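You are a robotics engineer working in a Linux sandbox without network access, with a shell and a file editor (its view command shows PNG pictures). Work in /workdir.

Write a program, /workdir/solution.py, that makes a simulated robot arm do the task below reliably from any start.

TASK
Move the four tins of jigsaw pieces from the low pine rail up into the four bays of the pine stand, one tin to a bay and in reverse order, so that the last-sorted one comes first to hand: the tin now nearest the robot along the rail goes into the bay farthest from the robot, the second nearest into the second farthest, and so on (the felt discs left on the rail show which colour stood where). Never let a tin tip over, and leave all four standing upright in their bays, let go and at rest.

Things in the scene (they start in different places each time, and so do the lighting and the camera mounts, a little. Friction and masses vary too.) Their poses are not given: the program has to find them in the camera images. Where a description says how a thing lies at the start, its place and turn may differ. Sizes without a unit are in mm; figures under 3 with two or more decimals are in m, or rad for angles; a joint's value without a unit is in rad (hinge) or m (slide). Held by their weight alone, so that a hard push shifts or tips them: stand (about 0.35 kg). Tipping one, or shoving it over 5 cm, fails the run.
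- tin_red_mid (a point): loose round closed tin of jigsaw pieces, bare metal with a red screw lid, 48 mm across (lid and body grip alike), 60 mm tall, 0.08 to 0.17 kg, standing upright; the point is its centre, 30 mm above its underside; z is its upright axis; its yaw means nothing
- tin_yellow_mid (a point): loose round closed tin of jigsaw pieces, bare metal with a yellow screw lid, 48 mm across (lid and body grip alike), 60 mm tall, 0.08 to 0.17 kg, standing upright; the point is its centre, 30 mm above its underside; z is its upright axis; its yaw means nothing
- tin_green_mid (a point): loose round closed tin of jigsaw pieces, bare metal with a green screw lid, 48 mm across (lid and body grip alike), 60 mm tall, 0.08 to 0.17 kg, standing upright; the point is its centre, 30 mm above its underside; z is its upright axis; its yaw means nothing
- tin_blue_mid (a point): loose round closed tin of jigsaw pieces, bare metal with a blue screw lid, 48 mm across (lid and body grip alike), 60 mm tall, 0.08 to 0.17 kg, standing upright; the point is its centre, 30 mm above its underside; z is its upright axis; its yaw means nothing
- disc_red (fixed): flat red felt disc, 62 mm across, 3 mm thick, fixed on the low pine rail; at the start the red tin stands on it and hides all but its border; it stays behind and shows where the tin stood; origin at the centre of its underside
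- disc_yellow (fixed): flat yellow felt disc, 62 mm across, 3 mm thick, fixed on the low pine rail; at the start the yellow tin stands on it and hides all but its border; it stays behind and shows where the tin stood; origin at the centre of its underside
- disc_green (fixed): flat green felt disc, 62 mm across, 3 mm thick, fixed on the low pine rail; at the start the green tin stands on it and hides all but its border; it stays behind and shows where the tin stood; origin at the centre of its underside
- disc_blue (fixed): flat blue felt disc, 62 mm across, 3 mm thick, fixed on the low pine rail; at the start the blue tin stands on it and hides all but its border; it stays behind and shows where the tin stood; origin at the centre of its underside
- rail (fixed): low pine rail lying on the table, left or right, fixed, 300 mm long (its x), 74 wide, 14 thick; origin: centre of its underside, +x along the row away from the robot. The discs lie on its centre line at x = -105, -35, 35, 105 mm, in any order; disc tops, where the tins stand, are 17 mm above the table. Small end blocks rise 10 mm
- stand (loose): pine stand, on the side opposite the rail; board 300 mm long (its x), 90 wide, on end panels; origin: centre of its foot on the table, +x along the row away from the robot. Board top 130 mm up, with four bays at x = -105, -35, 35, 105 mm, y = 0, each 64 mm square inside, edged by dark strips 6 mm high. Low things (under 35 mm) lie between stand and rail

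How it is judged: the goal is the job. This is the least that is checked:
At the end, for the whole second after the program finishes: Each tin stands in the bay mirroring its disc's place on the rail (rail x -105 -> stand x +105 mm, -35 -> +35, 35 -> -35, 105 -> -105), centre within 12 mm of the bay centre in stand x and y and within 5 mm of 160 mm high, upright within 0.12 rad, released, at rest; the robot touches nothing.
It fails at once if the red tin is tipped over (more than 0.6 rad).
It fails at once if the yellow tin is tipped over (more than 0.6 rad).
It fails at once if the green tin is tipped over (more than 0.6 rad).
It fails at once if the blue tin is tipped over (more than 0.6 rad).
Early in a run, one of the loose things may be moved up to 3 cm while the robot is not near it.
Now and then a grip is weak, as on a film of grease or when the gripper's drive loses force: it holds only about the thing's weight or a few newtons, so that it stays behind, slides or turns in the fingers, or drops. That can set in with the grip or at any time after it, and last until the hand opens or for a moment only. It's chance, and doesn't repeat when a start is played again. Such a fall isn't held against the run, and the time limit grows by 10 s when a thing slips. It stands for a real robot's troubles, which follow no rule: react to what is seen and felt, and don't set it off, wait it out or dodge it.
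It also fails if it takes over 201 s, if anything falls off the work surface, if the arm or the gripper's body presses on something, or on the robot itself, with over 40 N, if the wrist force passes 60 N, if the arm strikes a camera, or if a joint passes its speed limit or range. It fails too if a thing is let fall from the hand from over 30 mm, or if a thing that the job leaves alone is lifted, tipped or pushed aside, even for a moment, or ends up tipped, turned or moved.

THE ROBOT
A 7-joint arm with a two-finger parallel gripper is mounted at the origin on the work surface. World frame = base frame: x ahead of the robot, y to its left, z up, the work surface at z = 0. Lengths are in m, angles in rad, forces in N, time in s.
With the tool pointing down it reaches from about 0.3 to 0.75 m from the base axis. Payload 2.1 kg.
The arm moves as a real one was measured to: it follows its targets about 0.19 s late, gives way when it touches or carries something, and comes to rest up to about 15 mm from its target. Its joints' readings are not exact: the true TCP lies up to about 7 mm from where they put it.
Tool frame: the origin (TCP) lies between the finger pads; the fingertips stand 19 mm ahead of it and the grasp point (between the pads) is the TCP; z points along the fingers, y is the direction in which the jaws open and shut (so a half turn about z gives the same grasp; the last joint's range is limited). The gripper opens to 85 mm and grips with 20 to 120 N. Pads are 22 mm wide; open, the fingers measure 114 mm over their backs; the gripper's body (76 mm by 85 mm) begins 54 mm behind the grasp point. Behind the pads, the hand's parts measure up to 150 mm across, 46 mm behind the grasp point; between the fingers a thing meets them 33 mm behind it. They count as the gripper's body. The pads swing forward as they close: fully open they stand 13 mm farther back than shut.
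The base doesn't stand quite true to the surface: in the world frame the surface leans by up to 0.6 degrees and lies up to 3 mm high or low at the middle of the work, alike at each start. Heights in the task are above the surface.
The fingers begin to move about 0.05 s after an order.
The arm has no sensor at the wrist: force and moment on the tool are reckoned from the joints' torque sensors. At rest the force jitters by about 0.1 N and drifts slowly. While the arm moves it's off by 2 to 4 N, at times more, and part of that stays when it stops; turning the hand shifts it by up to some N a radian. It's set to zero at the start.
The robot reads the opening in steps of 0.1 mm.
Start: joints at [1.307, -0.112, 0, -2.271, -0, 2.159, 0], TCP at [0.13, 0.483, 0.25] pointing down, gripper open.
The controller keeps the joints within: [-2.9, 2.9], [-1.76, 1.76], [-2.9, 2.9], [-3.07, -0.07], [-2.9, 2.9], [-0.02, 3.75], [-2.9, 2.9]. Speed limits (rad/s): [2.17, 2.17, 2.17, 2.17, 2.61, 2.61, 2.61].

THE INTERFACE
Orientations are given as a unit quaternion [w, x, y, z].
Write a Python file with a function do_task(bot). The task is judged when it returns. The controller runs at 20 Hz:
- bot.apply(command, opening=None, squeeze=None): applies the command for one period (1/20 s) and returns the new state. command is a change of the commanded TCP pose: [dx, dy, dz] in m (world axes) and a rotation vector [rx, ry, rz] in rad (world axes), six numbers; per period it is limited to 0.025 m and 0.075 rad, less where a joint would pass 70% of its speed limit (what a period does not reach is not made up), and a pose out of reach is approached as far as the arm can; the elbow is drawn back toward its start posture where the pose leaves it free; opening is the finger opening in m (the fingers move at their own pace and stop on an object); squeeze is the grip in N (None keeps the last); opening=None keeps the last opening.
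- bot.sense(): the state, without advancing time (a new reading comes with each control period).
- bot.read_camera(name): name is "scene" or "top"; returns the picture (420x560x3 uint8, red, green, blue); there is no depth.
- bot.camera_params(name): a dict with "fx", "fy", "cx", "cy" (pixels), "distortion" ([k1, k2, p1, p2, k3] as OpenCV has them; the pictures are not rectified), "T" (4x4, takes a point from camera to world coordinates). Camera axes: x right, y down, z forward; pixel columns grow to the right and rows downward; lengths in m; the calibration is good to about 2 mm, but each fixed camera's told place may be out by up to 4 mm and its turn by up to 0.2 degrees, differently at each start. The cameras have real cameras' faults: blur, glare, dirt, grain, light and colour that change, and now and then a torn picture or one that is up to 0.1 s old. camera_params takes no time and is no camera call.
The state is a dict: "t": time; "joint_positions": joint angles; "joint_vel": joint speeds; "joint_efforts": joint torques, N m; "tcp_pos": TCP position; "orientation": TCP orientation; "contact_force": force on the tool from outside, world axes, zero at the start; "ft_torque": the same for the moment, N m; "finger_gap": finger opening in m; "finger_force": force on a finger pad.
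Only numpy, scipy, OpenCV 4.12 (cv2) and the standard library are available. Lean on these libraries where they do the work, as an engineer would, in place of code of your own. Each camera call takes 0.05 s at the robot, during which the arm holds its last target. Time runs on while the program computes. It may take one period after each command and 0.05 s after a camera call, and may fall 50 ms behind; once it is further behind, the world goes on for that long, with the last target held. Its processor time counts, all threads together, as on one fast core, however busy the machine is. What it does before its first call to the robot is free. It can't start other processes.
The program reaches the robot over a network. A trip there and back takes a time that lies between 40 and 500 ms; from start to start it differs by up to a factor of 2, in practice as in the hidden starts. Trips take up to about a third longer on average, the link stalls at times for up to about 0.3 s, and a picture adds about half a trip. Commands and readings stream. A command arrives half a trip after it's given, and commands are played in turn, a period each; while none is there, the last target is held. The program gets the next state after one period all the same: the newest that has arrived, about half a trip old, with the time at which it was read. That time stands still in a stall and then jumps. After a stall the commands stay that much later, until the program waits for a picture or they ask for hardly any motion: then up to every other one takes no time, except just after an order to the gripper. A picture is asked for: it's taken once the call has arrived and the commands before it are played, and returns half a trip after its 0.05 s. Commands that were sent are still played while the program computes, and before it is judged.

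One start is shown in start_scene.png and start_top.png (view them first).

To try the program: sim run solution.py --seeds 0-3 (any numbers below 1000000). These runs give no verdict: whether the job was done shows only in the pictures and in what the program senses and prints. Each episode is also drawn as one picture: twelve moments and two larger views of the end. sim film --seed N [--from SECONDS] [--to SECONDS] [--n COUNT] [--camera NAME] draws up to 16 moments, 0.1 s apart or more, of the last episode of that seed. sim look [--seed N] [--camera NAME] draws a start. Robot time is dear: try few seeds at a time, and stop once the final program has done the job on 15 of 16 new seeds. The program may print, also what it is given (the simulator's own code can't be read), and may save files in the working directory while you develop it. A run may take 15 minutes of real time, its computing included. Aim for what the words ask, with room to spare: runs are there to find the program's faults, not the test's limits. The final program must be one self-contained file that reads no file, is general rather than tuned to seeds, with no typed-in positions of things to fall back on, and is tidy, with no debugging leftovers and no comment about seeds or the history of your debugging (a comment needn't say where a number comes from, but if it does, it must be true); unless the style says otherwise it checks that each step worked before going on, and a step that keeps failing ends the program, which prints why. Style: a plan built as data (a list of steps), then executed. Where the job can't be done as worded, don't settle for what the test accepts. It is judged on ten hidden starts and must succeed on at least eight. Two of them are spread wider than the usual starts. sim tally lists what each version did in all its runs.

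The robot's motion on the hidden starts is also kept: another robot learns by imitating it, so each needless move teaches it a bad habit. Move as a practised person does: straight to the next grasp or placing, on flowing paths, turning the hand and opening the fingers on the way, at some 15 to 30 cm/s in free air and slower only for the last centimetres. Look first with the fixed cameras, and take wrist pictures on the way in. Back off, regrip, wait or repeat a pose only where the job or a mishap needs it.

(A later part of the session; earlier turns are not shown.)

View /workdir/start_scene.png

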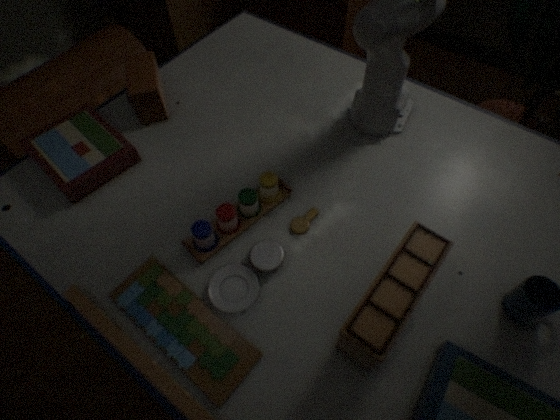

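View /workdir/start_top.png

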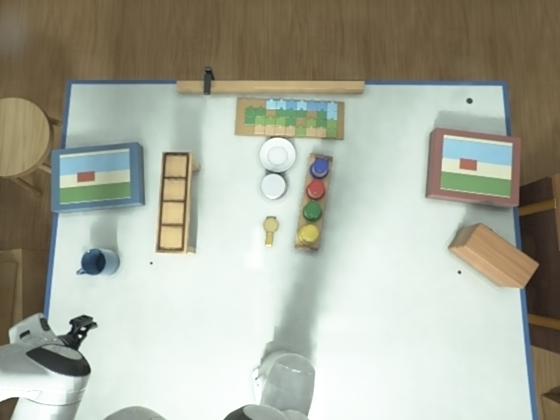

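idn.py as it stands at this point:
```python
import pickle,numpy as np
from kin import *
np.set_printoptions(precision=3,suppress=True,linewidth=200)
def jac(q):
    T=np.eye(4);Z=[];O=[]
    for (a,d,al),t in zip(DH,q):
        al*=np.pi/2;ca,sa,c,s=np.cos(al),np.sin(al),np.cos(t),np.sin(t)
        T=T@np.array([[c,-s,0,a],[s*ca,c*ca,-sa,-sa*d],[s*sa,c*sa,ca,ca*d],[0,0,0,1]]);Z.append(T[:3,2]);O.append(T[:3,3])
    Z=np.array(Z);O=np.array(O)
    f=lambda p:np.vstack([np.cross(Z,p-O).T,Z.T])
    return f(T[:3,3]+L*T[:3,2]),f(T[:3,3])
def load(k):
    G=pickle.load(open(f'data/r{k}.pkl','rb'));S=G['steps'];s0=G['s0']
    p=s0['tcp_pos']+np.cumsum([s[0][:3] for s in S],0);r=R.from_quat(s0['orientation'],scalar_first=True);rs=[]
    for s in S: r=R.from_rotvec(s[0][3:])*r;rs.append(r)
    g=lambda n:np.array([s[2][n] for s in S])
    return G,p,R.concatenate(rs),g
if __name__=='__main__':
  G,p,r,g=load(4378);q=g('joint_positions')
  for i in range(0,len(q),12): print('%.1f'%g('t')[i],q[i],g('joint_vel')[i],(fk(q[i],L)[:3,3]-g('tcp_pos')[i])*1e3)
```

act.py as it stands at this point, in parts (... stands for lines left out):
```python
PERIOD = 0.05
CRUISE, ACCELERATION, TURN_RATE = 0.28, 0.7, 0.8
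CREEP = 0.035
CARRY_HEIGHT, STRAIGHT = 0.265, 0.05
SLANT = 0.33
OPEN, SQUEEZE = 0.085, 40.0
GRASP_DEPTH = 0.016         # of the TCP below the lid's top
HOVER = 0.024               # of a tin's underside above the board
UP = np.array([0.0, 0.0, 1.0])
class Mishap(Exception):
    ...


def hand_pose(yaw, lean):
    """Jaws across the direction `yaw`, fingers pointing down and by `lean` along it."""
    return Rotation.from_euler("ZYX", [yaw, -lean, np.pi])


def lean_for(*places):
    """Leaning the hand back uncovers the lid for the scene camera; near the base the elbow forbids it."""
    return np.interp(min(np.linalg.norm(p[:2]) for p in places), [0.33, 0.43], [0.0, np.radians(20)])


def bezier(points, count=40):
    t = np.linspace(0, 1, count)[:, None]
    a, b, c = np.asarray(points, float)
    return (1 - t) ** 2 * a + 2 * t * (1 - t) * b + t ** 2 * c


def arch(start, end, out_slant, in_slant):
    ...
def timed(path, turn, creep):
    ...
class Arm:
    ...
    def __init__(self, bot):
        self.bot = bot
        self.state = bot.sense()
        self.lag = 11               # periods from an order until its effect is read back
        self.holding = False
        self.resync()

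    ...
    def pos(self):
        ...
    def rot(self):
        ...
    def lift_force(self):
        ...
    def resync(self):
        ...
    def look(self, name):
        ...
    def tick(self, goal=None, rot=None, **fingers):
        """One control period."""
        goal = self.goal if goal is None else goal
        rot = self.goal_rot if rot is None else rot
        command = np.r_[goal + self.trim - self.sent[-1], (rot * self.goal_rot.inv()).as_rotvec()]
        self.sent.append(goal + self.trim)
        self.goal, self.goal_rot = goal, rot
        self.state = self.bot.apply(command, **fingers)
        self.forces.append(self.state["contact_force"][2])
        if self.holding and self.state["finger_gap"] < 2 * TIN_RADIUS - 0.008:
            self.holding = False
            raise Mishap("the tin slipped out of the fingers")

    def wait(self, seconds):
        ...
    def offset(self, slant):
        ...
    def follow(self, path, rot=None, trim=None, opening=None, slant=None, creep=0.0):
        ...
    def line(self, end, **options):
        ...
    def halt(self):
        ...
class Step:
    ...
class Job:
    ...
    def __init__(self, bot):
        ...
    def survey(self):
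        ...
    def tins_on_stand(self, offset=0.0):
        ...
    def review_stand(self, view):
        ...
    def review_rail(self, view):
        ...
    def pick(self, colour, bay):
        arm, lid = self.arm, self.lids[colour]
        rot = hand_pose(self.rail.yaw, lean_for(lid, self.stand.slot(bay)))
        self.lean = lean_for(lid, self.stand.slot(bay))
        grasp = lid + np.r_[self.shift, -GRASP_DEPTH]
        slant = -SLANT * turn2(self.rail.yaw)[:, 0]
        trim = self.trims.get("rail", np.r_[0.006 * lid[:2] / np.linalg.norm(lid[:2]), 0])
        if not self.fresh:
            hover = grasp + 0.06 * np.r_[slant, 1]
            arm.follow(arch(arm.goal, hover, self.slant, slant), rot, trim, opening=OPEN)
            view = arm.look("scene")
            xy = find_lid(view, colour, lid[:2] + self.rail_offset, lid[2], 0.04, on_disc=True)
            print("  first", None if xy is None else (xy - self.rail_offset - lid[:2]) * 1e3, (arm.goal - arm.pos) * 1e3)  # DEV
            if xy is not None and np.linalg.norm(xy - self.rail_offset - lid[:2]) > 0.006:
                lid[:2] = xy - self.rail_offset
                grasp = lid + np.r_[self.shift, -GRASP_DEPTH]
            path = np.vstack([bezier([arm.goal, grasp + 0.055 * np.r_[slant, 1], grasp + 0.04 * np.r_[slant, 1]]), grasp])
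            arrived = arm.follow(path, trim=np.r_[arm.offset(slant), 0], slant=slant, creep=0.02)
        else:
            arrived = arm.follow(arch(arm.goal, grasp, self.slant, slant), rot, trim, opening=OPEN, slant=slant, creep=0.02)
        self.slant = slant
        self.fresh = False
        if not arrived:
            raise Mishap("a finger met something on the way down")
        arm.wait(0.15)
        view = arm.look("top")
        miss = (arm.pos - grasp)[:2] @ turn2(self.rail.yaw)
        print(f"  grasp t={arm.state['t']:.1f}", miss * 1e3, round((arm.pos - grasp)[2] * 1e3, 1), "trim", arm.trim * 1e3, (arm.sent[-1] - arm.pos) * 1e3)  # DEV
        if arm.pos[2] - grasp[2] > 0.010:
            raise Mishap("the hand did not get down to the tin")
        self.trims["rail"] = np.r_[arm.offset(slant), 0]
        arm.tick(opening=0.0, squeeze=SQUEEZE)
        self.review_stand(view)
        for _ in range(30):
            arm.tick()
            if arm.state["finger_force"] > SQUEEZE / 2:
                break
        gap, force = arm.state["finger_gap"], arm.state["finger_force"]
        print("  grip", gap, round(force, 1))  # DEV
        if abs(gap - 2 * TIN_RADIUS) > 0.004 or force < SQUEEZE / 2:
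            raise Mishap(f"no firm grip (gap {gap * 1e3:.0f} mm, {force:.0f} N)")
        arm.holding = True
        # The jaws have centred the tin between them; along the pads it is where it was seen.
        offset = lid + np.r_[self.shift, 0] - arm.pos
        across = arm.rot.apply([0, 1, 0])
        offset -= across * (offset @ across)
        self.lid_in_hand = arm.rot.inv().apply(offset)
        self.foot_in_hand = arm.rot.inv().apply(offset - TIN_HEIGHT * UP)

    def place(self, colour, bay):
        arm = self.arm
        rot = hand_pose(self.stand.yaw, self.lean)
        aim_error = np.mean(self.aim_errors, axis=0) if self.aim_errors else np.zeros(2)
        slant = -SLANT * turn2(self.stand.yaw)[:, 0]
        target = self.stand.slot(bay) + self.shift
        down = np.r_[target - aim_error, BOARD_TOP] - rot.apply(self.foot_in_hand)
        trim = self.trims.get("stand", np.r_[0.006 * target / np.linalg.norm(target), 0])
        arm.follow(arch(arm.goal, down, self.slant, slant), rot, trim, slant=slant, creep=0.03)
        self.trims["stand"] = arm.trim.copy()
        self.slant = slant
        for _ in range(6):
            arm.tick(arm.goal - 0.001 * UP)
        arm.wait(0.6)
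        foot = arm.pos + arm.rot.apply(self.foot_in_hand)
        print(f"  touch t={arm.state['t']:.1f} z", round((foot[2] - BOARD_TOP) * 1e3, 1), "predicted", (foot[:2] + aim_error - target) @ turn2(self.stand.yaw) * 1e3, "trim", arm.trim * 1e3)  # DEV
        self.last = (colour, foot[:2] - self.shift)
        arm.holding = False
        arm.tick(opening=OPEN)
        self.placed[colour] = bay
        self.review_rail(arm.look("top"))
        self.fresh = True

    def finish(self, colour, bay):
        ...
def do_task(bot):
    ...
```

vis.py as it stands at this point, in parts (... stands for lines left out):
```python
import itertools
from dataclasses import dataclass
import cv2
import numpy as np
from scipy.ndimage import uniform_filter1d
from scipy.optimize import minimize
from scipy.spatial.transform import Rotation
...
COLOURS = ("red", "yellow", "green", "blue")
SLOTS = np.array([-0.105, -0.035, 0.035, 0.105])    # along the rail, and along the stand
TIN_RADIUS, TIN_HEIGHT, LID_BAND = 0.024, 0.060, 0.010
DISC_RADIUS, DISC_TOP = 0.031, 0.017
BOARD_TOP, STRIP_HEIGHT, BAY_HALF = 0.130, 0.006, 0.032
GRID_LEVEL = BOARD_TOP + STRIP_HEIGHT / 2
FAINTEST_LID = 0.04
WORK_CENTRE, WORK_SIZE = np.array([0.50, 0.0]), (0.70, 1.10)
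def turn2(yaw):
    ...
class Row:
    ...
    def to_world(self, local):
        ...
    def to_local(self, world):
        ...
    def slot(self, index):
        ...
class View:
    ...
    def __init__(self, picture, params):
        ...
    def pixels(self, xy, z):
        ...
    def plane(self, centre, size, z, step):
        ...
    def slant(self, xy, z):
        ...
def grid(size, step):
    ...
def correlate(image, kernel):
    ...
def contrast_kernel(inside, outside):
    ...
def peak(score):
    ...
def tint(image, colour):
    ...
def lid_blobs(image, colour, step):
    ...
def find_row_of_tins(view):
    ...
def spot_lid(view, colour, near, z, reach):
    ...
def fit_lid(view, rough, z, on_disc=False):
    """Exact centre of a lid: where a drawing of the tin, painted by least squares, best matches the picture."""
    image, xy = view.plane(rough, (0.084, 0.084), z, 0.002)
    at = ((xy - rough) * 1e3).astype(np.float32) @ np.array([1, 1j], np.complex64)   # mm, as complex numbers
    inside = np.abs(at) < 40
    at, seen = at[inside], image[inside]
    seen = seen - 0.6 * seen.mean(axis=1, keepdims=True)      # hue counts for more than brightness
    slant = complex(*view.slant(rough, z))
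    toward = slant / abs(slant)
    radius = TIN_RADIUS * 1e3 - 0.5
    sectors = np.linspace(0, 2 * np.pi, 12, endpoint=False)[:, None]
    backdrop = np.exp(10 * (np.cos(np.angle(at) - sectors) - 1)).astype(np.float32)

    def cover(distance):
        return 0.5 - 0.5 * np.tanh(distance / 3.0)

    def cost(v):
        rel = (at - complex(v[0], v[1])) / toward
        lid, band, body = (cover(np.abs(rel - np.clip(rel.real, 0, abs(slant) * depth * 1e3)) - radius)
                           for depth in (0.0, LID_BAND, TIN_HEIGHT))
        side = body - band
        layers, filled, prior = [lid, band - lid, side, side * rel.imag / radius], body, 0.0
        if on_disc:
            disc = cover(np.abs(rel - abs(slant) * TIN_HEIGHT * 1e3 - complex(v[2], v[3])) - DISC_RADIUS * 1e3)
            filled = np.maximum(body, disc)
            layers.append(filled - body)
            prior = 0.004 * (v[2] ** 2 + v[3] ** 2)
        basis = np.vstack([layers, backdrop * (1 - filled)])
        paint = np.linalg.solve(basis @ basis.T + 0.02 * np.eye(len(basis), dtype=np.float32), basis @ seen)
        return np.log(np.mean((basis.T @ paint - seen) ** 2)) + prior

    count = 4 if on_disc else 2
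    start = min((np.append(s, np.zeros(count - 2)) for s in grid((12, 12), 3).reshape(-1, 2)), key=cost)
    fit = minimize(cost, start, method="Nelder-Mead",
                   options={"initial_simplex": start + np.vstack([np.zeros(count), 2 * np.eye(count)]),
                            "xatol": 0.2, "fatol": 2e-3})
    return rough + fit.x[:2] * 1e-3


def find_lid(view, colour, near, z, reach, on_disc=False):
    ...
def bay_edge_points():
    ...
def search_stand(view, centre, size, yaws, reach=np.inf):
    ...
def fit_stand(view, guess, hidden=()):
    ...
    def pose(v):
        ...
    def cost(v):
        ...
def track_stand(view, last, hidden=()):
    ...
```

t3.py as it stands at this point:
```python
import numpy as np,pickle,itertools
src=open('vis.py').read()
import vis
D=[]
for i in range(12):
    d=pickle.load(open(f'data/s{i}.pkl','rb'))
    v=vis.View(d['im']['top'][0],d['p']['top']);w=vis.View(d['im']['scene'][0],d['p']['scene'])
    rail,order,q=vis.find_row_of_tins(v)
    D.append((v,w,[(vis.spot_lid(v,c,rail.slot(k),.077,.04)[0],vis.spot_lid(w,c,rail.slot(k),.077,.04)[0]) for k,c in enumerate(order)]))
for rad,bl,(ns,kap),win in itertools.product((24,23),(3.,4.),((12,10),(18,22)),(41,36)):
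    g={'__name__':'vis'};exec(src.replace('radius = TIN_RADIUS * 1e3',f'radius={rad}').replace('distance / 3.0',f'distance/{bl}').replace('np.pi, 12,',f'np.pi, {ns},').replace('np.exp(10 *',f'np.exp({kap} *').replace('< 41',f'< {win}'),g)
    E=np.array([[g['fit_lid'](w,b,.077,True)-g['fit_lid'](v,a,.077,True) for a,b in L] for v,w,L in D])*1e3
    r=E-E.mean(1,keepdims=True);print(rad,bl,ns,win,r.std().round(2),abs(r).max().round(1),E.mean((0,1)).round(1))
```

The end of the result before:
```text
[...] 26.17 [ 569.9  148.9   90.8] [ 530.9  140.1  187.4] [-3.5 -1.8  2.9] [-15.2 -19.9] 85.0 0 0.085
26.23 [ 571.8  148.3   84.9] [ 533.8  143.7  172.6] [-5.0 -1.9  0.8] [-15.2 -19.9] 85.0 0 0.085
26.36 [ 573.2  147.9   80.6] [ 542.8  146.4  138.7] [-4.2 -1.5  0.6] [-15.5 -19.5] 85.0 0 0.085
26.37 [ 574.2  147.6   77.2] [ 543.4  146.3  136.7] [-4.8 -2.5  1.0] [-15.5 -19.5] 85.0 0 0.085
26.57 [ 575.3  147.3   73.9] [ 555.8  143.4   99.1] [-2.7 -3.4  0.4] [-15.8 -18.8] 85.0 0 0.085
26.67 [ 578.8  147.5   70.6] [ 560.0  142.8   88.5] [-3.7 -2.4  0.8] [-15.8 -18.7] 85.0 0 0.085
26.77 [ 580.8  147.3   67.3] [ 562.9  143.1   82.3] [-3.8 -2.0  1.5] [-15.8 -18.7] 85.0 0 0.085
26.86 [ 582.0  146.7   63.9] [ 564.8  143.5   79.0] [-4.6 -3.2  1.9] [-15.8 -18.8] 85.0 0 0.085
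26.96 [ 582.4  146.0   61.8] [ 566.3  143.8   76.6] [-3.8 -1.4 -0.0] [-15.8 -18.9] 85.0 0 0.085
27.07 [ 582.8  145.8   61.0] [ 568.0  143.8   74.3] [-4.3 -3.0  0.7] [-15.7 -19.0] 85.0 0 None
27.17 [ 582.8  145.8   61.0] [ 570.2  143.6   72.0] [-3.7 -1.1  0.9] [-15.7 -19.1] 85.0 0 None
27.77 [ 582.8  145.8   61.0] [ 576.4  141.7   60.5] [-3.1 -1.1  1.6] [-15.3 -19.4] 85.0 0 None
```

```bash
cd /workdir; cat > idn2.py <<'E'
from idn import *
VL=np.array([2.17]*4+[2.61]*3)
def replay(G,k,iters,lam,mode):
    q=G['s0']['joint_positions'].copy();Q=[];clip=[]
    for c,_,s in G['steps']:
        T=fk(q,L);p=T[:3,3]+c[:3];r=R.from_rotvec(c[3:])*R.from_matrix(T[:3,:3]);n=q.copy()
        for it in range(iters):
            T=fk(n,L);e=np.r_[p-T[:3,3],(r*R.from_matrix(T[:3,:3]).inv()).as_rotvec()];J=jac(n)[0]
            P=J.T@np.linalg.inv(J@J.T+lam*np.eye(6));n=n+P@e
            if it==0: n+=(np.eye(7)-np.linalg.pinv(J)@J)@(k*(q0-n)*mode)
        f=max(1,np.max(abs(n-q)/(.7*VL*.05)));q=q+(n-q)/f;Q.append(q);clip.append(f)
    return np.array(Q),np.array(clip)
if __name__=='__main__':
  for key in (4378,1244,33916):
    G,p,r,g=load(key);q=g('joint_positions')
    for mode in(np.ones(7),np.eye(7)[2]):
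      for k in(.02,.03,.04,.05,.07,.1):
        Q,cl=replay(G,k,3,1e-6,mode);print(key,mode[0],k,np.sqrt(np.mean((Q[:-9]-q[9:])**2,0)),cl.max().round(2))
E
OMP_NUM_THREADS=1 python3 idn2.py
```

```text
4378 1.0 0.02 [0.861 0.323 0.867 0.053 0.549 0.086 0.417] 2.82
4378 1.0 0.03 [0.855 0.332 0.863 0.051 0.566 0.081 0.428] 2.47
4378 1.0 0.04 [0.848 0.338 0.858 0.048 0.579 0.075 0.435] 2.0
4378 1.0 0.05 [0.842 0.343 0.855 0.046 0.588 0.071 0.439] 1.69
4378 1.0 0.07 [0.835 0.349 0.851 0.044 0.6   0.066 0.444] 1.38
4378 1.0 0.1 [0.83  0.354 0.848 0.043 0.609 0.062 0.449] 1.33
4378 0.0 0.02 [0.475 0.188 0.487 0.04  0.289 0.057 0.224] 1.53
4378 0.0 0.03 [0.109 0.053 0.102 0.039 0.074 0.04  0.095] 1
4378 0.0 0.04 [0.086 0.053 0.085 0.038 0.071 0.039 0.092] 1
4378 0.0 0.05 [0.1   0.053 0.101 0.038 0.075 0.039 0.093] 1
4378 0.0 0.07 [0.145 0.054 0.148 0.038 0.09  0.041 0.099] 1
4378 0.0 0.1 [0.195 0.054 0.198 0.038 0.111 0.043 0.109] 1
1244 1.0 0.02 [0.7   0.135 0.681 0.042 0.369 0.065 0.267] 2.2
1244 1.0 0.03 [0.584 0.09  0.554 0.044 0.324 0.066 0.23 ] 2.35
1244 1.0 0.04 [0.586 0.079 0.558 0.04  0.343 0.064 0.24 ] 1.72
1244 1.0 0.05 [0.588 0.12  0.548 0.045 0.393 0.087 0.271] 3.49
1244 1.0 0.07 [0.686 0.21  0.582 0.092 0.478 0.172 0.312] 2.77
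1244 1.0 0.1 [0.946 0.285 0.756 0.16  0.543 0.189 0.427] 6.42
1244 0.0 0.02 [0.103 0.043 0.105 0.033 0.064 0.029 0.057] 1
1244 0.0 0.03 [0.081 0.043 0.081 0.033 0.052 0.028 0.051] 1
1244 0.0 0.04 [0.075 0.042 0.074 0.033 0.045 0.028 0.047] 1
1244 0.0 0.05 [0.076 0.042 0.076 0.033 0.042 0.029 0.045] 1
1244 0.0 0.07 [0.091 0.042 0.092 0.033 0.043 0.03  0.044] 1
1244 0.0 0.1 [0.118 0.042 0.119 0.032 0.05  0.031 0.047] 1
33916 1.0 0.02 [0.131 0.148 0.157 0.028 0.465 0.081 0.339] 1.15
33916 1.0 0.03 [0.126 0.137 0.15  0.026 0.431 0.076 0.314] 1.19
33916 1.0 0.04 [0.123 0.131 0.145 0.025 0.41  0.073 0.299] 1.21
33916 1.0 0.05 [0.121 0.128 0.142 0.024 0.397 0.071 0.289] 1.22
33916 1.0 0.07 [0.119 0.124 0.137 0.023 0.384 0.07  0.28 ] 1.23
33916 1.0 0.1 [0.117 0.121 0.134 0.023 0.378 0.069 0.276] 1.24
33916 0.0 0.02 [0.061 0.067 0.074 0.02  0.217 0.031 0.156] 1.65
33916 0.0 0.03 [0.035 0.033 0.038 0.02  0.074 0.021 0.05 ] 2.11
33916 0.0 0.04 [0.04  0.036 0.041 0.021 0.087 0.026 0.064] 2.45
33916 0.0 0.05 [0.541 0.174 0.604 0.053 0.436 0.124 0.31 ] 1.07
33916 0.0 0.07 [0.732 0.172 0.8   0.052 0.454 0.122 0.324] 1
33916 0.0 0.1 [0.84  0.175 0.911 0.052 0.473 0.122 0.338] 1
```

```bash
cd /workdir; python3 - <<'E'
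s=open('act.py').read()
def rep(a,b,new):
    global s
    i=s.index(a);j=s.index(b,i);s=s[:i]+new+s[j:]
rep('def lean_for','def bezier','''def lean_for(*places):
    """The hand points straight down, unless one of the places can only be reached by pointing outward."""
    return np.interp(max(np.linalg.norm(p[:2]) for p in places), [0.72, 0.80], [0.0, np.radians(15)])


''')
s=s.replace("hover = grasp + 0.06 * np.r_[slant, 1]","hover = grasp + 0.07 * np.r_[slant, 1]")
open('act.py','w').write(s)
rep("        down = np.r_[target - aim_error","        self.last = ",'''        self.slant_in = slant
        board = BOARD_TOP + np.array([0.004, -0.0085]) @ (target - self.lids[colour][:2])
        trim = self.trims.get("stand", np.r_[0.007 * target / np.linalg.norm(target), 0])
        for off in ([[0, .012], [0, -.012], [.012, 0], [-.012, 0]][bay], [0, 0])[::1 if bay < 3 else -1][:2 if bay < 3 else 1]:
            down = np.r_[target - aim_error + turn2(self.stand.yaw) @ off, board + 0.002] - rot.apply(self.foot_in_hand)
            path = np.vstack([arch(arm.goal, down, self.slant, slant), down + np.r_[slant * 0.006, -0.005]])
            arm.follow(path, rot, trim, slant=slant, creep=0.033)
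            trim = self.trims["stand"] = arm.trim.copy()
            self.slant = slant
            arm.wait(0.2)
            T = np.median(arm.torques[-10:], axis=0); F = np.median(arm.fs[-10:], axis=0)
            arm.look("scene")
            foot = arm.pos + arm.rot.apply(self.foot_in_hand)
            print(f"  touch t={arm.state['t']:.1f} {off} z", round((foot[2] - board) * 1e3, 1), "predicted", (foot[:2] + aim_error - target) @ turn2(self.stand.yaw) * 1e3, "trim", arm.trim * 1e3, "dT", (arm.state["ft_torque"] - T) * 100, "dF", arm.state["contact_force"] - F)  # DEV
''')
s=s.replace('        self.forces.append(','        self.torques.append(self.state["ft_torque"]); self.fs.append(self.state["contact_force"])\n        self.forces.append(').replace("self.holding = False\n        self.resync","self.holding = False; self.torques=[]; self.fs=[]\n        self.resync")
open('exp.py','w').write(s)
E
cat > t7.py <<'E'
import sys
exec(open('vis.py').read()+open('act.py').read())
from idn2 import *
rng=np.random.default_rng(0)
for n in range(int(sys.argv[1])):
    sg=rng.choice([-1,1]);rail=Row(np.array([rng.uniform(.39,.61),sg*rng.uniform(.09,.38)]),rng.uniform(-.4,.4));st=Row(np.array([rng.uniform(.39,.61),-sg*rng.uniform(.09,.38)]),rng.uniform(-.4,.4))
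    p=fk(q0,L)[:3,3];r=R.from_matrix(fk(q0,L)[:3,:3]);sl=np.zeros(2);steps=[];marks=[]
    for k in range(4):
        lean=lean_for(rail.slot(k),st.slot(3-k))
        for row,e in((rail,np.r_[rail.slot(k),.061]),(st,np.r_[st.slot(3-k),.174])):
            s2=-SLANT*turn2(row.yaw)[:,0];rot=hand_pose(row.yaw,lean);w=(rot*r.inv()).as_rotvec()
            P,S=timed(arch(p,e,sl,s2),np.linalg.norm(w),.03)
            for a,b in zip(np.diff(np.vstack([p,P]),axis=0),np.diff(S,prepend=0)):steps.append((np.r_[a,w*b],0,0))
            steps+=[(np.zeros(6),0,0)]*10;p,r,sl=e,rot,s2;marks.append(len(steps))
    Q,cl=replay({'s0':{'joint_positions':q0.copy()},'steps':steps},.037,2,1e-6,np.eye(7)[2])
    sp=(abs(np.diff(Q,axis=0))/.05/VL);i,j=np.unravel_index(sp.argmax(),sp.shape)
    print(rail.xy,st.xy,'speed %.2f j%d leg %d clip %.2f'%(sp.max(),j+1,np.searchsorted(marks,i),cl.max()),'q3 %.2f q4 %.2f %.2f q7 %.2f'%(abs(Q[:,2]).max(),Q[:,3].min(),Q[:,3].max(),abs(Q[:,6]).max()))
E
OMP_NUM_THREADS=1 python3 t7.py 40; cat vis.py exp.py rec.py > x3.py; sim run x3.py --seeds 3,5 | grep -v Step
```

```text
[0.449 0.102] [ 0.569 -0.355] speed 0.53 j4 leg 1 clip 1.00 q3 0.58 q4 -2.89 -1.35 q7 1.08
[0.55  0.248] [ 0.569 -0.091] speed 0.37 j4 leg 1 clip 1.00 q3 0.30 q4 -2.49 -1.53 q7 0.53
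[0.551 0.141] [ 0.509 -0.177] speed 0.39 j2 leg 1 clip 1.00 q3 0.37 q4 -2.60 -1.71 q7 0.31
[ 0.396 -0.126] [0.532 0.268] speed 0.55 j2 leg 1 clip 1.00 q3 0.69 q4 -2.99 -1.60 q7 0.68
[ 0.606 -0.289] [0.541 0.203] speed 0.35 j2 leg 0 clip 1.00 q3 0.59 q4 -2.45 -1.39 q7 0.92
[0.549 0.242] [ 0.497 -0.348] speed 0.36 j4 leg 1 clip 1.00 q3 0.48 q4 -2.43 -1.63 q7 1.16
[0.516 0.183] [ 0.464 -0.204] speed 0.40 j2 leg 1 clip 1.00 q3 0.44 q4 -2.64 -1.82 q7 0.85
[ 0.44  -0.271] [0.573 0.318] speed 0.51 j4 leg 1 clip 1.00 q3 0.67 q4 -2.80 -1.39 q7 0.89
[0.403 0.187] [ 0.489 -0.321] speed 0.44 j2 leg 1 clip 1.00 q3 0.57 q4 -2.84 -1.61 q7 0.98
[0.401 0.207] [ 0.41  -0.258] speed 0.43 j2 leg 1 clip 1.00 q3 0.57 q4 -2.82 -2.06 q7 0.98
[0.434 0.363] [ 0.413 -0.272] speed 0.35 j2 leg 2 clip 1.00 q3 0.62 q4 -2.55 -1.85 q7 1.07
[0.487 0.367] [ 0.484 -0.27 ] speed 0.34 j2 leg 6 clip 1.00 q3 0.56 q4 -2.47 -1.60 q7 1.07
[0.491 0.31 ] [ 0.506 -0.318] speed 0.40 j4 leg 1 clip 1.00 q3 0.50 q4 -2.51 -1.57 q7 0.72
[0.552 0.296] [ 0.415 -0.301] speed 0.36 j2 leg 1 clip 1.00 q3 0.52 q4 -2.50 -1.46 q7 1.17
[0.393 0.34 ] [ 0.601 -0.133] speed 0.45 j4 leg 1 clip 1.00 q3 0.43 q4 -2.71 -1.51 q7 0.73
[0.586 0.328] [ 0.441 -0.323] speed 0.36 j2 leg 7 clip 1.00 q3 0.57 q4 -2.55 -1.39 q7 1.33
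[0.509 0.218] [ 0.399 -0.302] speed 0.41 j2 leg 1 clip 1.00 q3 0.49 q4 -2.64 -1.78 q7 0.86
[ 0.396 -0.299] [0.557 0.239] speed 0.51 j2 leg 0 clip 1.00 q3 0.71 q4 -2.81 -1.47 q7 0.34
[ 0.575 -0.109] [0.485 0.37 ] speed 0.42 j4 leg 1 clip 1.00 q3 0.49 q4 -2.55 -1.54 q7 0.73
[ 0.447 -0.16 ] [0.44  0.126] speed 0.46 j2 leg 0 clip 1.00 q3 0.71 q4 -2.78 -2.17 q7 0.83
[0.512 0.325] [ 0.453 -0.21 ] speed 0.34 j2 leg 1 clip 1.00 q3 0.51 q4 -2.60 -1.58 q7 0.79
[0.528 0.368] [ 0.512 -0.262] speed 0.34 j2 leg 7 clip 1.00 q3 0.47 q4 -2.43 -1.45 q7 0.92
[0.479 0.354] [ 0.571 -0.21 ] speed 0.37 j4 leg 1 clip 1.00 q3 0.43 q4 -2.35 -1.55 q7 1.20
[ 0.392 -0.196] [0.534 0.169] speed 0.56 j2 leg 1 clip 1.00 q3 0.60 q4 -2.97 -1.72 q7 0.25
[0.418 0.341] [ 0.474 -0.215] speed 0.34 j2 leg 2 clip 1.00 q3 0.57 q4 -2.60 -1.92 q7 1.27
[0.605 0.315] [ 0.449 -0.34 ] speed 0.36 j2 leg 7 clip 1.00 q3 0.56 q4 -2.52 -1.37 q7 1.34
[ 0.466 -0.379] [0.43  0.345] speed 0.45 j2 leg 0 clip 1.00 q3 0.69 q4 -2.52 -1.62 q7 0.79
[0.537 0.368] [ 0.555 -0.34 ] speed 0.45 j4 leg 1 clip 1.00 q3 0.45 q4 -2.46 -1.39 q7 0.50
[0.537 0.297] [ 0.477 -0.354] speed 0.36 j4 leg 1 clip 1.00 q3 0.51 q4 -2.42 -1.61 q7 0.94
[ 0.517 -0.146] [0.505 0.116] speed 0.45 j2 leg 0 clip 1.00 q3 0.58 q4 -2.67 -1.87 q7 0.43
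[ 0.391 -0.314] [0.52  0.183] speed 0.46 j2 leg 0 clip 1.00 q3 0.84 q4 -2.59 -1.82 q7 1.39
[0.538 0.147] [ 0.522 -0.369] speed 0.48 j4 leg 1 clip 1.00 q3 0.41 q4 -2.68 -1.40 q7 0.38
[0.554 0.141] [ 0.404 -0.301] speed 0.38 j2 leg 1 clip 1.00 q3 0.46 q4 -2.66 -1.72 q7 0.48
[ 0.477 -0.343] [0.591 0.312] speed 0.64 j5 leg 0 clip 1.00 q3 0.84 q4 -2.63 -1.37 q7 1.21
[ 0.406 -0.11 ] [0.529 0.234] speed 0.52 j2 leg 0 clip 1.00 q3 0.70 q4 -2.95 -1.72 q7 0.82
[ 0.538 -0.182] [0.491 0.237] speed 0.44 j2 leg 0 clip 1.00 q3 0.62 q4 -2.54 -1.76 q7 0.71
[ 0.517 -0.147] [0.498 0.377] speed 0.44 j2 leg 0 clip 1.00 q3 0.63 q4 -2.62 -1.56 q7 1.10
[ 0.602 -0.322] [0.569 0.265] speed 0.39 j4 leg 1 clip 1.00 q3 0.60 q4 -2.45 -1.37 q7 0.75
[ 0.404 -0.332] [0.462 0.378] speed 0.50 j2 leg 0 clip 1.00 q3 0.79 q4 -2.69 -1.57 q7 0.82
[0.497 0.213] [ 0.409 -0.295] speed 0.42 j2 leg 1 clip 1.00 q3 0.51 q4 -2.68 -1.84 q7 1.00
seed 3: ran (55.95 s, 0.6 s of it while the program computed)
  peaks (forces smoothed over 0.04 s; joint_speed as a share of its limit): {'wrist_N': 8.19, 'joint_speed': 0.39}
  printed:
    survey ['red', 'blue', 'yellow', 'green'] 0.26 0.53 8
     offsets [-0.9  2.6] [-1.2  2.5] [ 424. -288.] [425.3 130.5]
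      first [1.5 0.4] [-1.4 -1.9  0.3]
      grasp t=7.8 [-0.6 -1.1] 1.0 trim [ 3.7 -7.6  0. ] [ 4.3 -6.5 -1. ]
      stand moved [20.5 -8.2] -0.0 0.52
      grip 0.047264 39.7
      touch t=13.2 [0, 0] z 0.7 predicted [2.  1.3] trim [11.5  0.6  0. ] dT [-4.4 33.6 -0.2] dF [-0.6 -0.2  3.8]
      grasp t=18.1 [ 0.1 -1.3] 0.9 trim [ 5.9 -6.7  0. ] [ 5.7 -5.4 -0.9]
      stand moved [0.1 0.1] 0.1 0.51
      placed red [2.2 6.3]
      AIM [1.3 5.2]
      grip 0.047264 41.7
      touch t=23.3 [0.012, 0] z 6.1 predicted [14.3  2.1] trim [9.  0.9 0. ] dT [-10.6  21.4   1. ] dF [0.7 0.1 5. ]
      touch t=26.0 [0, 0] z 0.4 predicted [-1.2  1.5] trim [3.1 1.9 0. ] dT [-11.4  15.3  -0.3] dF [-0.4 -0.3  3.7]
      grasp t=30.6 [ 1.3 -0.6] 0.5 trim [ 7.5 -5.7  0. ] [ 6.2 -5.2 -0.5]
      stand moved [0.1 0.1] 0.0 0.48
      placed red [2.4 6.2]
      placed blue [-1.9 -0.9]
      AIM [0.4 3. ]
      grip 0.047264 41.8
      touch t=35.7 [0, -0.012] z 6.8 predicted [  0.3 -10.9] trim [5.8 0.5 0. ] dT [-24.7  49.2  -2.6] dF [-2.2 -0.6  6.5]
      touch t=38.5 [0, 0] z 1.0 predicted [0.2 0.9] trim [8.8 1.6 0. ] dT [-30.6  17.6  -8. ] dF [-0.  -3.   3.3]
      grasp t=43.2 [2.2 0.6] 0.2 trim [ 8.6 -5.1  0. ] [ 6.5 -5.8 -0.2]
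      stand moved [-0.2  0.1] -0.0 0.43
      placed red [2.5 6. ]
      placed blue [-1.9 -0.4]
      placed yellow [-1.8 -0.6]
      AIM [-1.6  3.1]
      grip 0.047264 42.0
      touch t=48.5 [0, 0.012] z 6.5 predicted [ 0.7 13.9] trim [4.2 1.  0. ] dT [ 0.6 49.8  9.8] dF [-1.8  1.3  6.4]
      touch t=51.3 [0, 0] z 1.0 predicted [0.1 0.9] trim [5.2 1.  0. ] dT [-13.4  14.5   0.2] dF [ 0.1 -0.4  4.1]
      stand moved [ 0.  -0.2] -0.1 0.33
      placed red [3.  7.2]
      placed blue [-1.8 -0. ]
      placed yellow [-1.7 -0.6]
      placed green [-0.6  7. ]
      AIM [0.6 9.9]
    saved 33916
seed 5: ran (57.5 s, 0.51 s of it while the program computed)
  peaks (forces smoothed over 0.04 s; joint_speed as a share of its limit): {'wrist_N': 7.78, 'joint_speed': 0.37}
  printed:
    survey ['green', 'blue', 'yellow', 'red'] 0.24 0.57 8
     offsets [ 0.6 -3.5] [ 0.3 -0.5] [ 464. -336.] [515.6 118.5]
      first [-0.8 -0.9] [ 0.5 -3.   0.7]
      grasp t=8.1 [ 0.3 -1.1] 0.8 trim [ 5.1 -7.4  0. ] [ 5.  -6.3 -0.8]
      stand moved [-24.3  11. ] 0.1 0.57
      grip 0.047488 31.0
      touch t=13.6 [0, 0] z 0.8 predicted [2.1 0.7] trim [11.6  0.2  0. ] dT [-78.6  12.5   8.4] dF [-1.4 -0.9  1.2]
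      grasp t=18.4 [ 1.4 -0.4] 0.5 trim [ 7.2 -6.4  0. ] [ 5.8 -5.8 -0.5]
      stand moved [0.1 0.1] 0.1 0.54
      placed green [2.1 7.7]
      AIM [1.9 7.1]
      grip 0.047264 41.8
      touch t=23.7 [0.012, 0] z 6.2 predicted [14.4  2. ] trim [10.3  0.7  0. ] dT [-25.4  62.8  33.7] dF [-2.5 -0.6  5.8]
      touch t=26.4 [0, 0] z 0.5 predicted [-0.5  0.6] trim [3.5 2.7 0. ] dT [-30.5  -4.2 -10.9] dF [-0.1 -0.8  2.8]
      grasp t=31.2 [2.4 1. ] 0.1 trim [ 8.2 -6.   0. ] [ 5.7 -6.7 -0.1]
      stand moved [0.  0.3] 0.2 0.49
      placed green [2.3 7.4]
      placed blue [-1.2 -5.1]
      AIM [-0.2  2.2]
      grip 0.047264 42.1
      touch t=36.5 [0, -0.012] z 5.9 predicted [ -0.1 -11.3] trim [7.  0.2 0. ] dT [-7.9 22.4 -3.5] dF [-0.9 -0.   6. ]
      touch t=39.4 [0, 0] z 0.4 predicted [1.1 2. ] trim [11.2  2.2  0. ] dT [-4.5 45.6 16.4] dF [-1.7 -0.7  3.5]
      grasp t=44.4 [2.7 1.1] -0.1 trim [ 9.1 -6.   0. ] [ 6.2 -6.7  0.1]
      stand moved [0.3 0.2] -0.1 0.41
      placed green [2.  7.4]
      placed blue [-1.5 -5.5]
      placed yellow [-0.  -0.6]
      AIM [-0.6  2.6]
      grip 0.047264 42.0
      touch t=50.0 [0, 0.012] z 6.0 predicted [ 0.6 14.1] trim [3.1 0.5 0. ] dT [ 18.4 111.9  41.6] dF [-3.1 -1.1  8.8]
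      touch t=52.6 [0, 0] z 0.5 predicted [-0.5  0.9] trim [4.8 0.3 0. ] dT [-81.1 -21.5  -4. ] dF [ 0.4 -2.2  1. ]
      stand moved [0.1 0.4] -0.3 0.31
      placed green [2.  7.5]
      placed blue [-1.3 -5.7]
      placed yellow [ 0.2 -1.3]
      placed red [1.8 0.5]
      AIM [2.7 4.1]
    saved 93221
seed 3 drawn, picture: /workdir/pics/film_21_3.png
seed 5 drawn, picture: /workdir/pics/film_21_5.png
2 run
```

```bash
cd /workdir; cat > t8.py <<'E'
from vis import *
import pickle,sys
np.set_printoptions(precision=1,suppress=True,linewidth=200)
rows=[]
for k in sys.argv[1:]:
  L=pickle.load(open(f'data/r{k}.pkl','rb'));P=L['pics'];V=[View(im,L['p'][n]) for n,im,s,_ in P]
  rail,order,_=find_row_of_tins(V[0]);st,_=fit_stand(V[3],search_stand(V[3],WORK_CENTRE,WORK_SIZE,np.radians(np.arange(-45,46,3))));o=[];res=[]
  for v in V[-2:]:
    S,q=track_stand(v,st,[(st.slot(b),.19) for b in range(4)]);r=[]
    for j,c in enumerate(order):
        a=find_lid(v,c,S.slot(3-j),.19,.03);r.append((S.to_local(a)-[SLOTS[3-j],0])*1e3)
        im=v.plane(a,(.1,.1),.19,.0005)[0];im=(255*(im/np.percentile(im,97)).clip(0,1)).astype('uint8')[...,::-1].copy()
        for t in range(0,360,15): cv2.circle(im,(int(100.5+48*np.cos(np.radians(t))),int(100.5+48*np.sin(np.radians(t)))),1,(255,255,255),-1)
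        o.append(im)
    print(k,round(q,2),*r)
  rows.append(np.hstack(o))
cv2.imwrite('o.png',np.vstack(rows))
E
python3 t8.py 33916 93221 4378 1244 10987
```

View /workdir/o.png

```text
33916 0.33 [3.2 7. ] [-1.8 -0.2] [-1.8 -0.7] [-0.7  7. ]
33916 0.24 [ 2.2 15.7] [-0.2  7. ] [-0.9  4. ] [1.4 0.1]
93221 0.31 [2.1 7.5] [-1.4 -5.7] [ 0.2 -1.4] [2.  0.4]
93221 0.63 [1.  3.4] [-0.1 -2.7] [0.9 0.6] [ 3.3 -0. ]
4378 0.37 [-4.1  2.8] [9.3 9.1] [8.  6.8] [ 4.3 10.3]
4378 0.49 [-7.5  3.9] [ 8.5 11.3] [8.4 9.1] [ 3.6 12.7]
1244 0.29 [7.3 6. ] [ 6. -2.] [ 5.5 -1.4] [ 1.9 -0. ]
1244 0.38 [8.3 6.8] [7.5 3.5] [8.1 1.5] [4.7 4.3]
10987 0.37 [6.  2.7] [ 2.6 -1. ] [ 3.8 -1.8] [ 5.3 -2.3]
10987 0.55 [9.3 4. ] [5.9 0.6] [ 4.4 -2.6] [ 6.8 -0.1]
```

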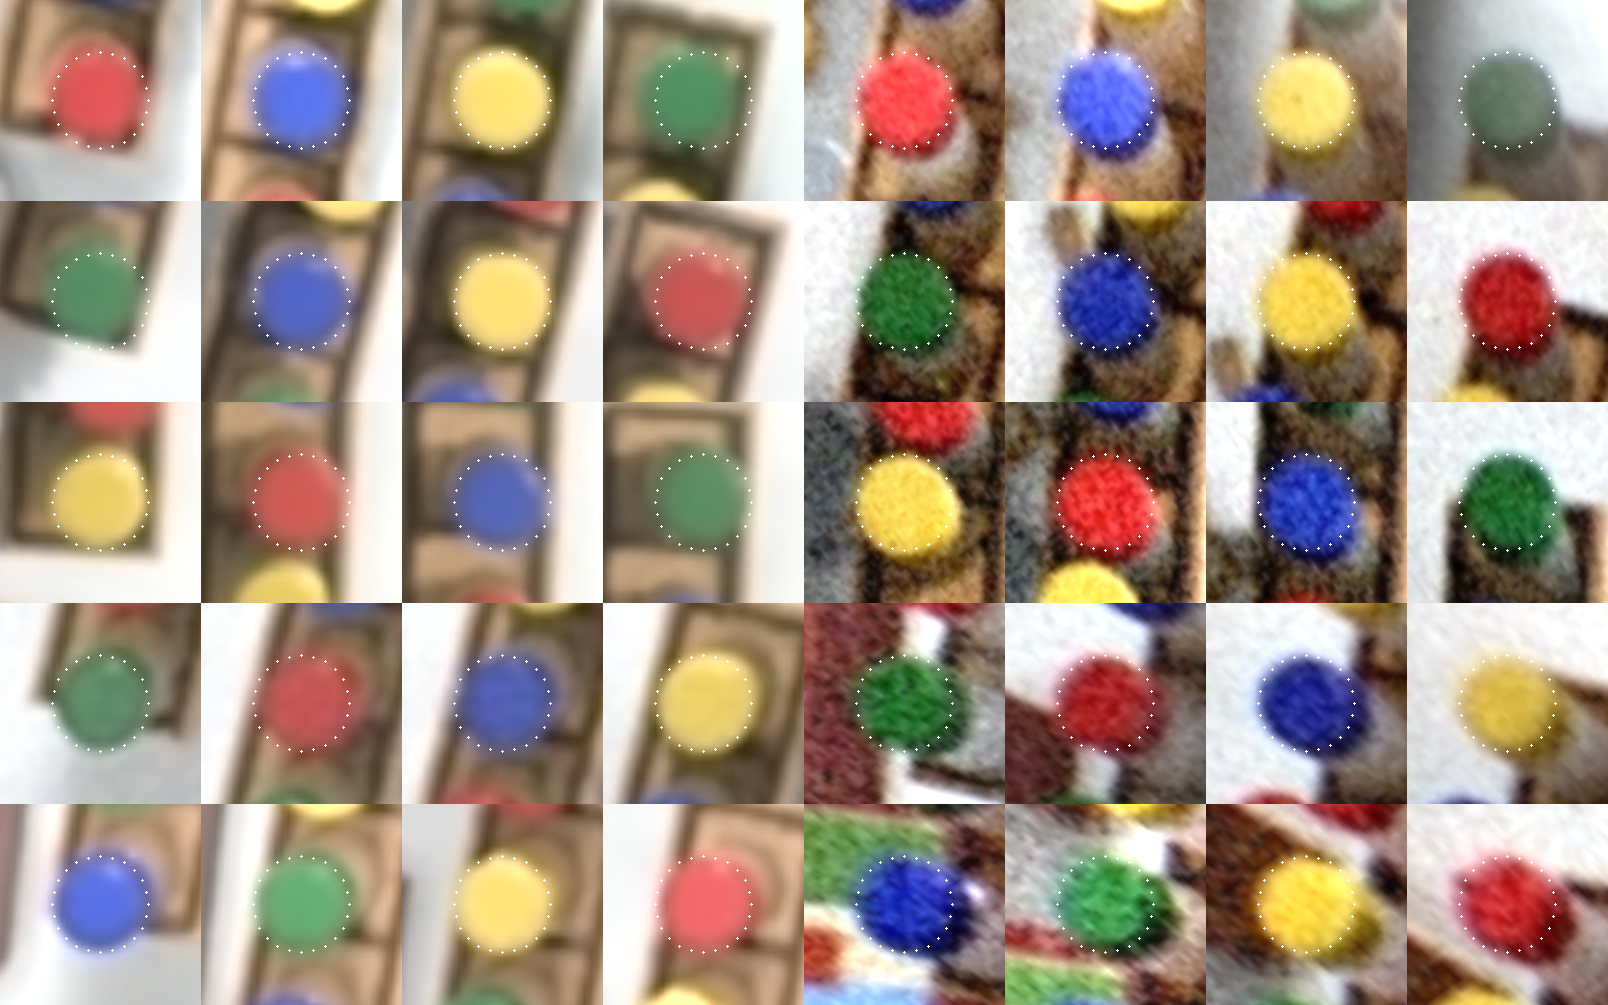

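```bash
cd /workdir; python3 - <<'E'
s=open('vis.py').read()
s=s.replace("\n    seen = seen - 0.6 * seen.mean(axis=1, keepdims=True)      # hue counts for more than brightness","")
s=s.replace("        return np.log(np.mean((basis.T @ paint - seen) ** 2)) + prior","""        misfit = basis.T @ paint - seen
        # The determinant discounts the hues in which the surroundings are cluttered.
        return np.linalg.slogdet(misfit.T @ misfit / len(misfit) + 1e-5 * np.eye(3))[1] / 2 + prior""")
open('vis.py','w').write(s)
E
python3 t8.py 33916 93221 4378 1244 10987
sed -i 's/^for rad,bl.*/for rad,bl,(ns,kap),win in itertools.product((23.5,22.5),(3.,4.),((12,10),),(40,44)):/; s/radius = TIN_RADIUS \* 1e3/radius = TIN_RADIUS * 1e3 - 0.5/; s/< 41/< 40/' t3.py; OMP_NUM_THREADS=1 python3 t3.py
```

View /workdir/o.png

```text
33916 0.33 [1.9 5.7] [-2.1 -0.2] [-2.  -0.6] [-1.7 -0.1]
33916 0.24 [ 2.4 16.1] [-0.2  7. ] [-0.5  4. ] [ 0.6 -0.1]
93221 0.31 [-0.6  3.2] [-1.4 -5.8] [ 0.5 -1.2] [ 1.7 -1.4]
93221 0.63 [0.8 4.2] [-0.2 -2.4] [1.  0.7] [3.2 0.1]
4378 0.37 [-5.4  2.1] [10.5  9.1] [8.  6.7] [ 2.1 11.3]
4378 0.49 [-7.8  3.7] [ 9.  11.2] [ 9.1 10.2] [ 3.3 14.3]
1244 0.29 [6.4 7.2] [5.8 0.5] [ 5.4 -0.5] [1.4 0.7]
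1244 0.38 [8.2 6.4] [7.8 2.8] [8.1 1.7] [4.6 3.9]
10987 0.37 [6.3 2.7] [ 2.5 -0.6] [ 3.9 -1.6] [ 5.7 -1.9]
10987 0.55 [9.3 4.6] [5.6 0.8] [ 4.4 -1.7] [ 7.  -1.6]
23.5 3.0 12 40 0.92 2.4 [-0.8  0.3]
23.5 3.0 12 44 0.85 2.4 [-1.1  0.3]
23.5 4.0 12 40 0.89 2.9 [-0.6  0.4]
23.5 4.0 12 44 0.84 2.5 [-0.9  0.5]
22.5 3.0 12 40 0.92 2.5 [-1.7  0.2]
22.5 3.0 12 44 0.95 3.1 [-2.1  0.1]
22.5 4.0 12 40 0.92 2.7 [-1.5  0.3]
22.5 4.0 12 44 0.93 3.1 [-1.9  0.3]
```

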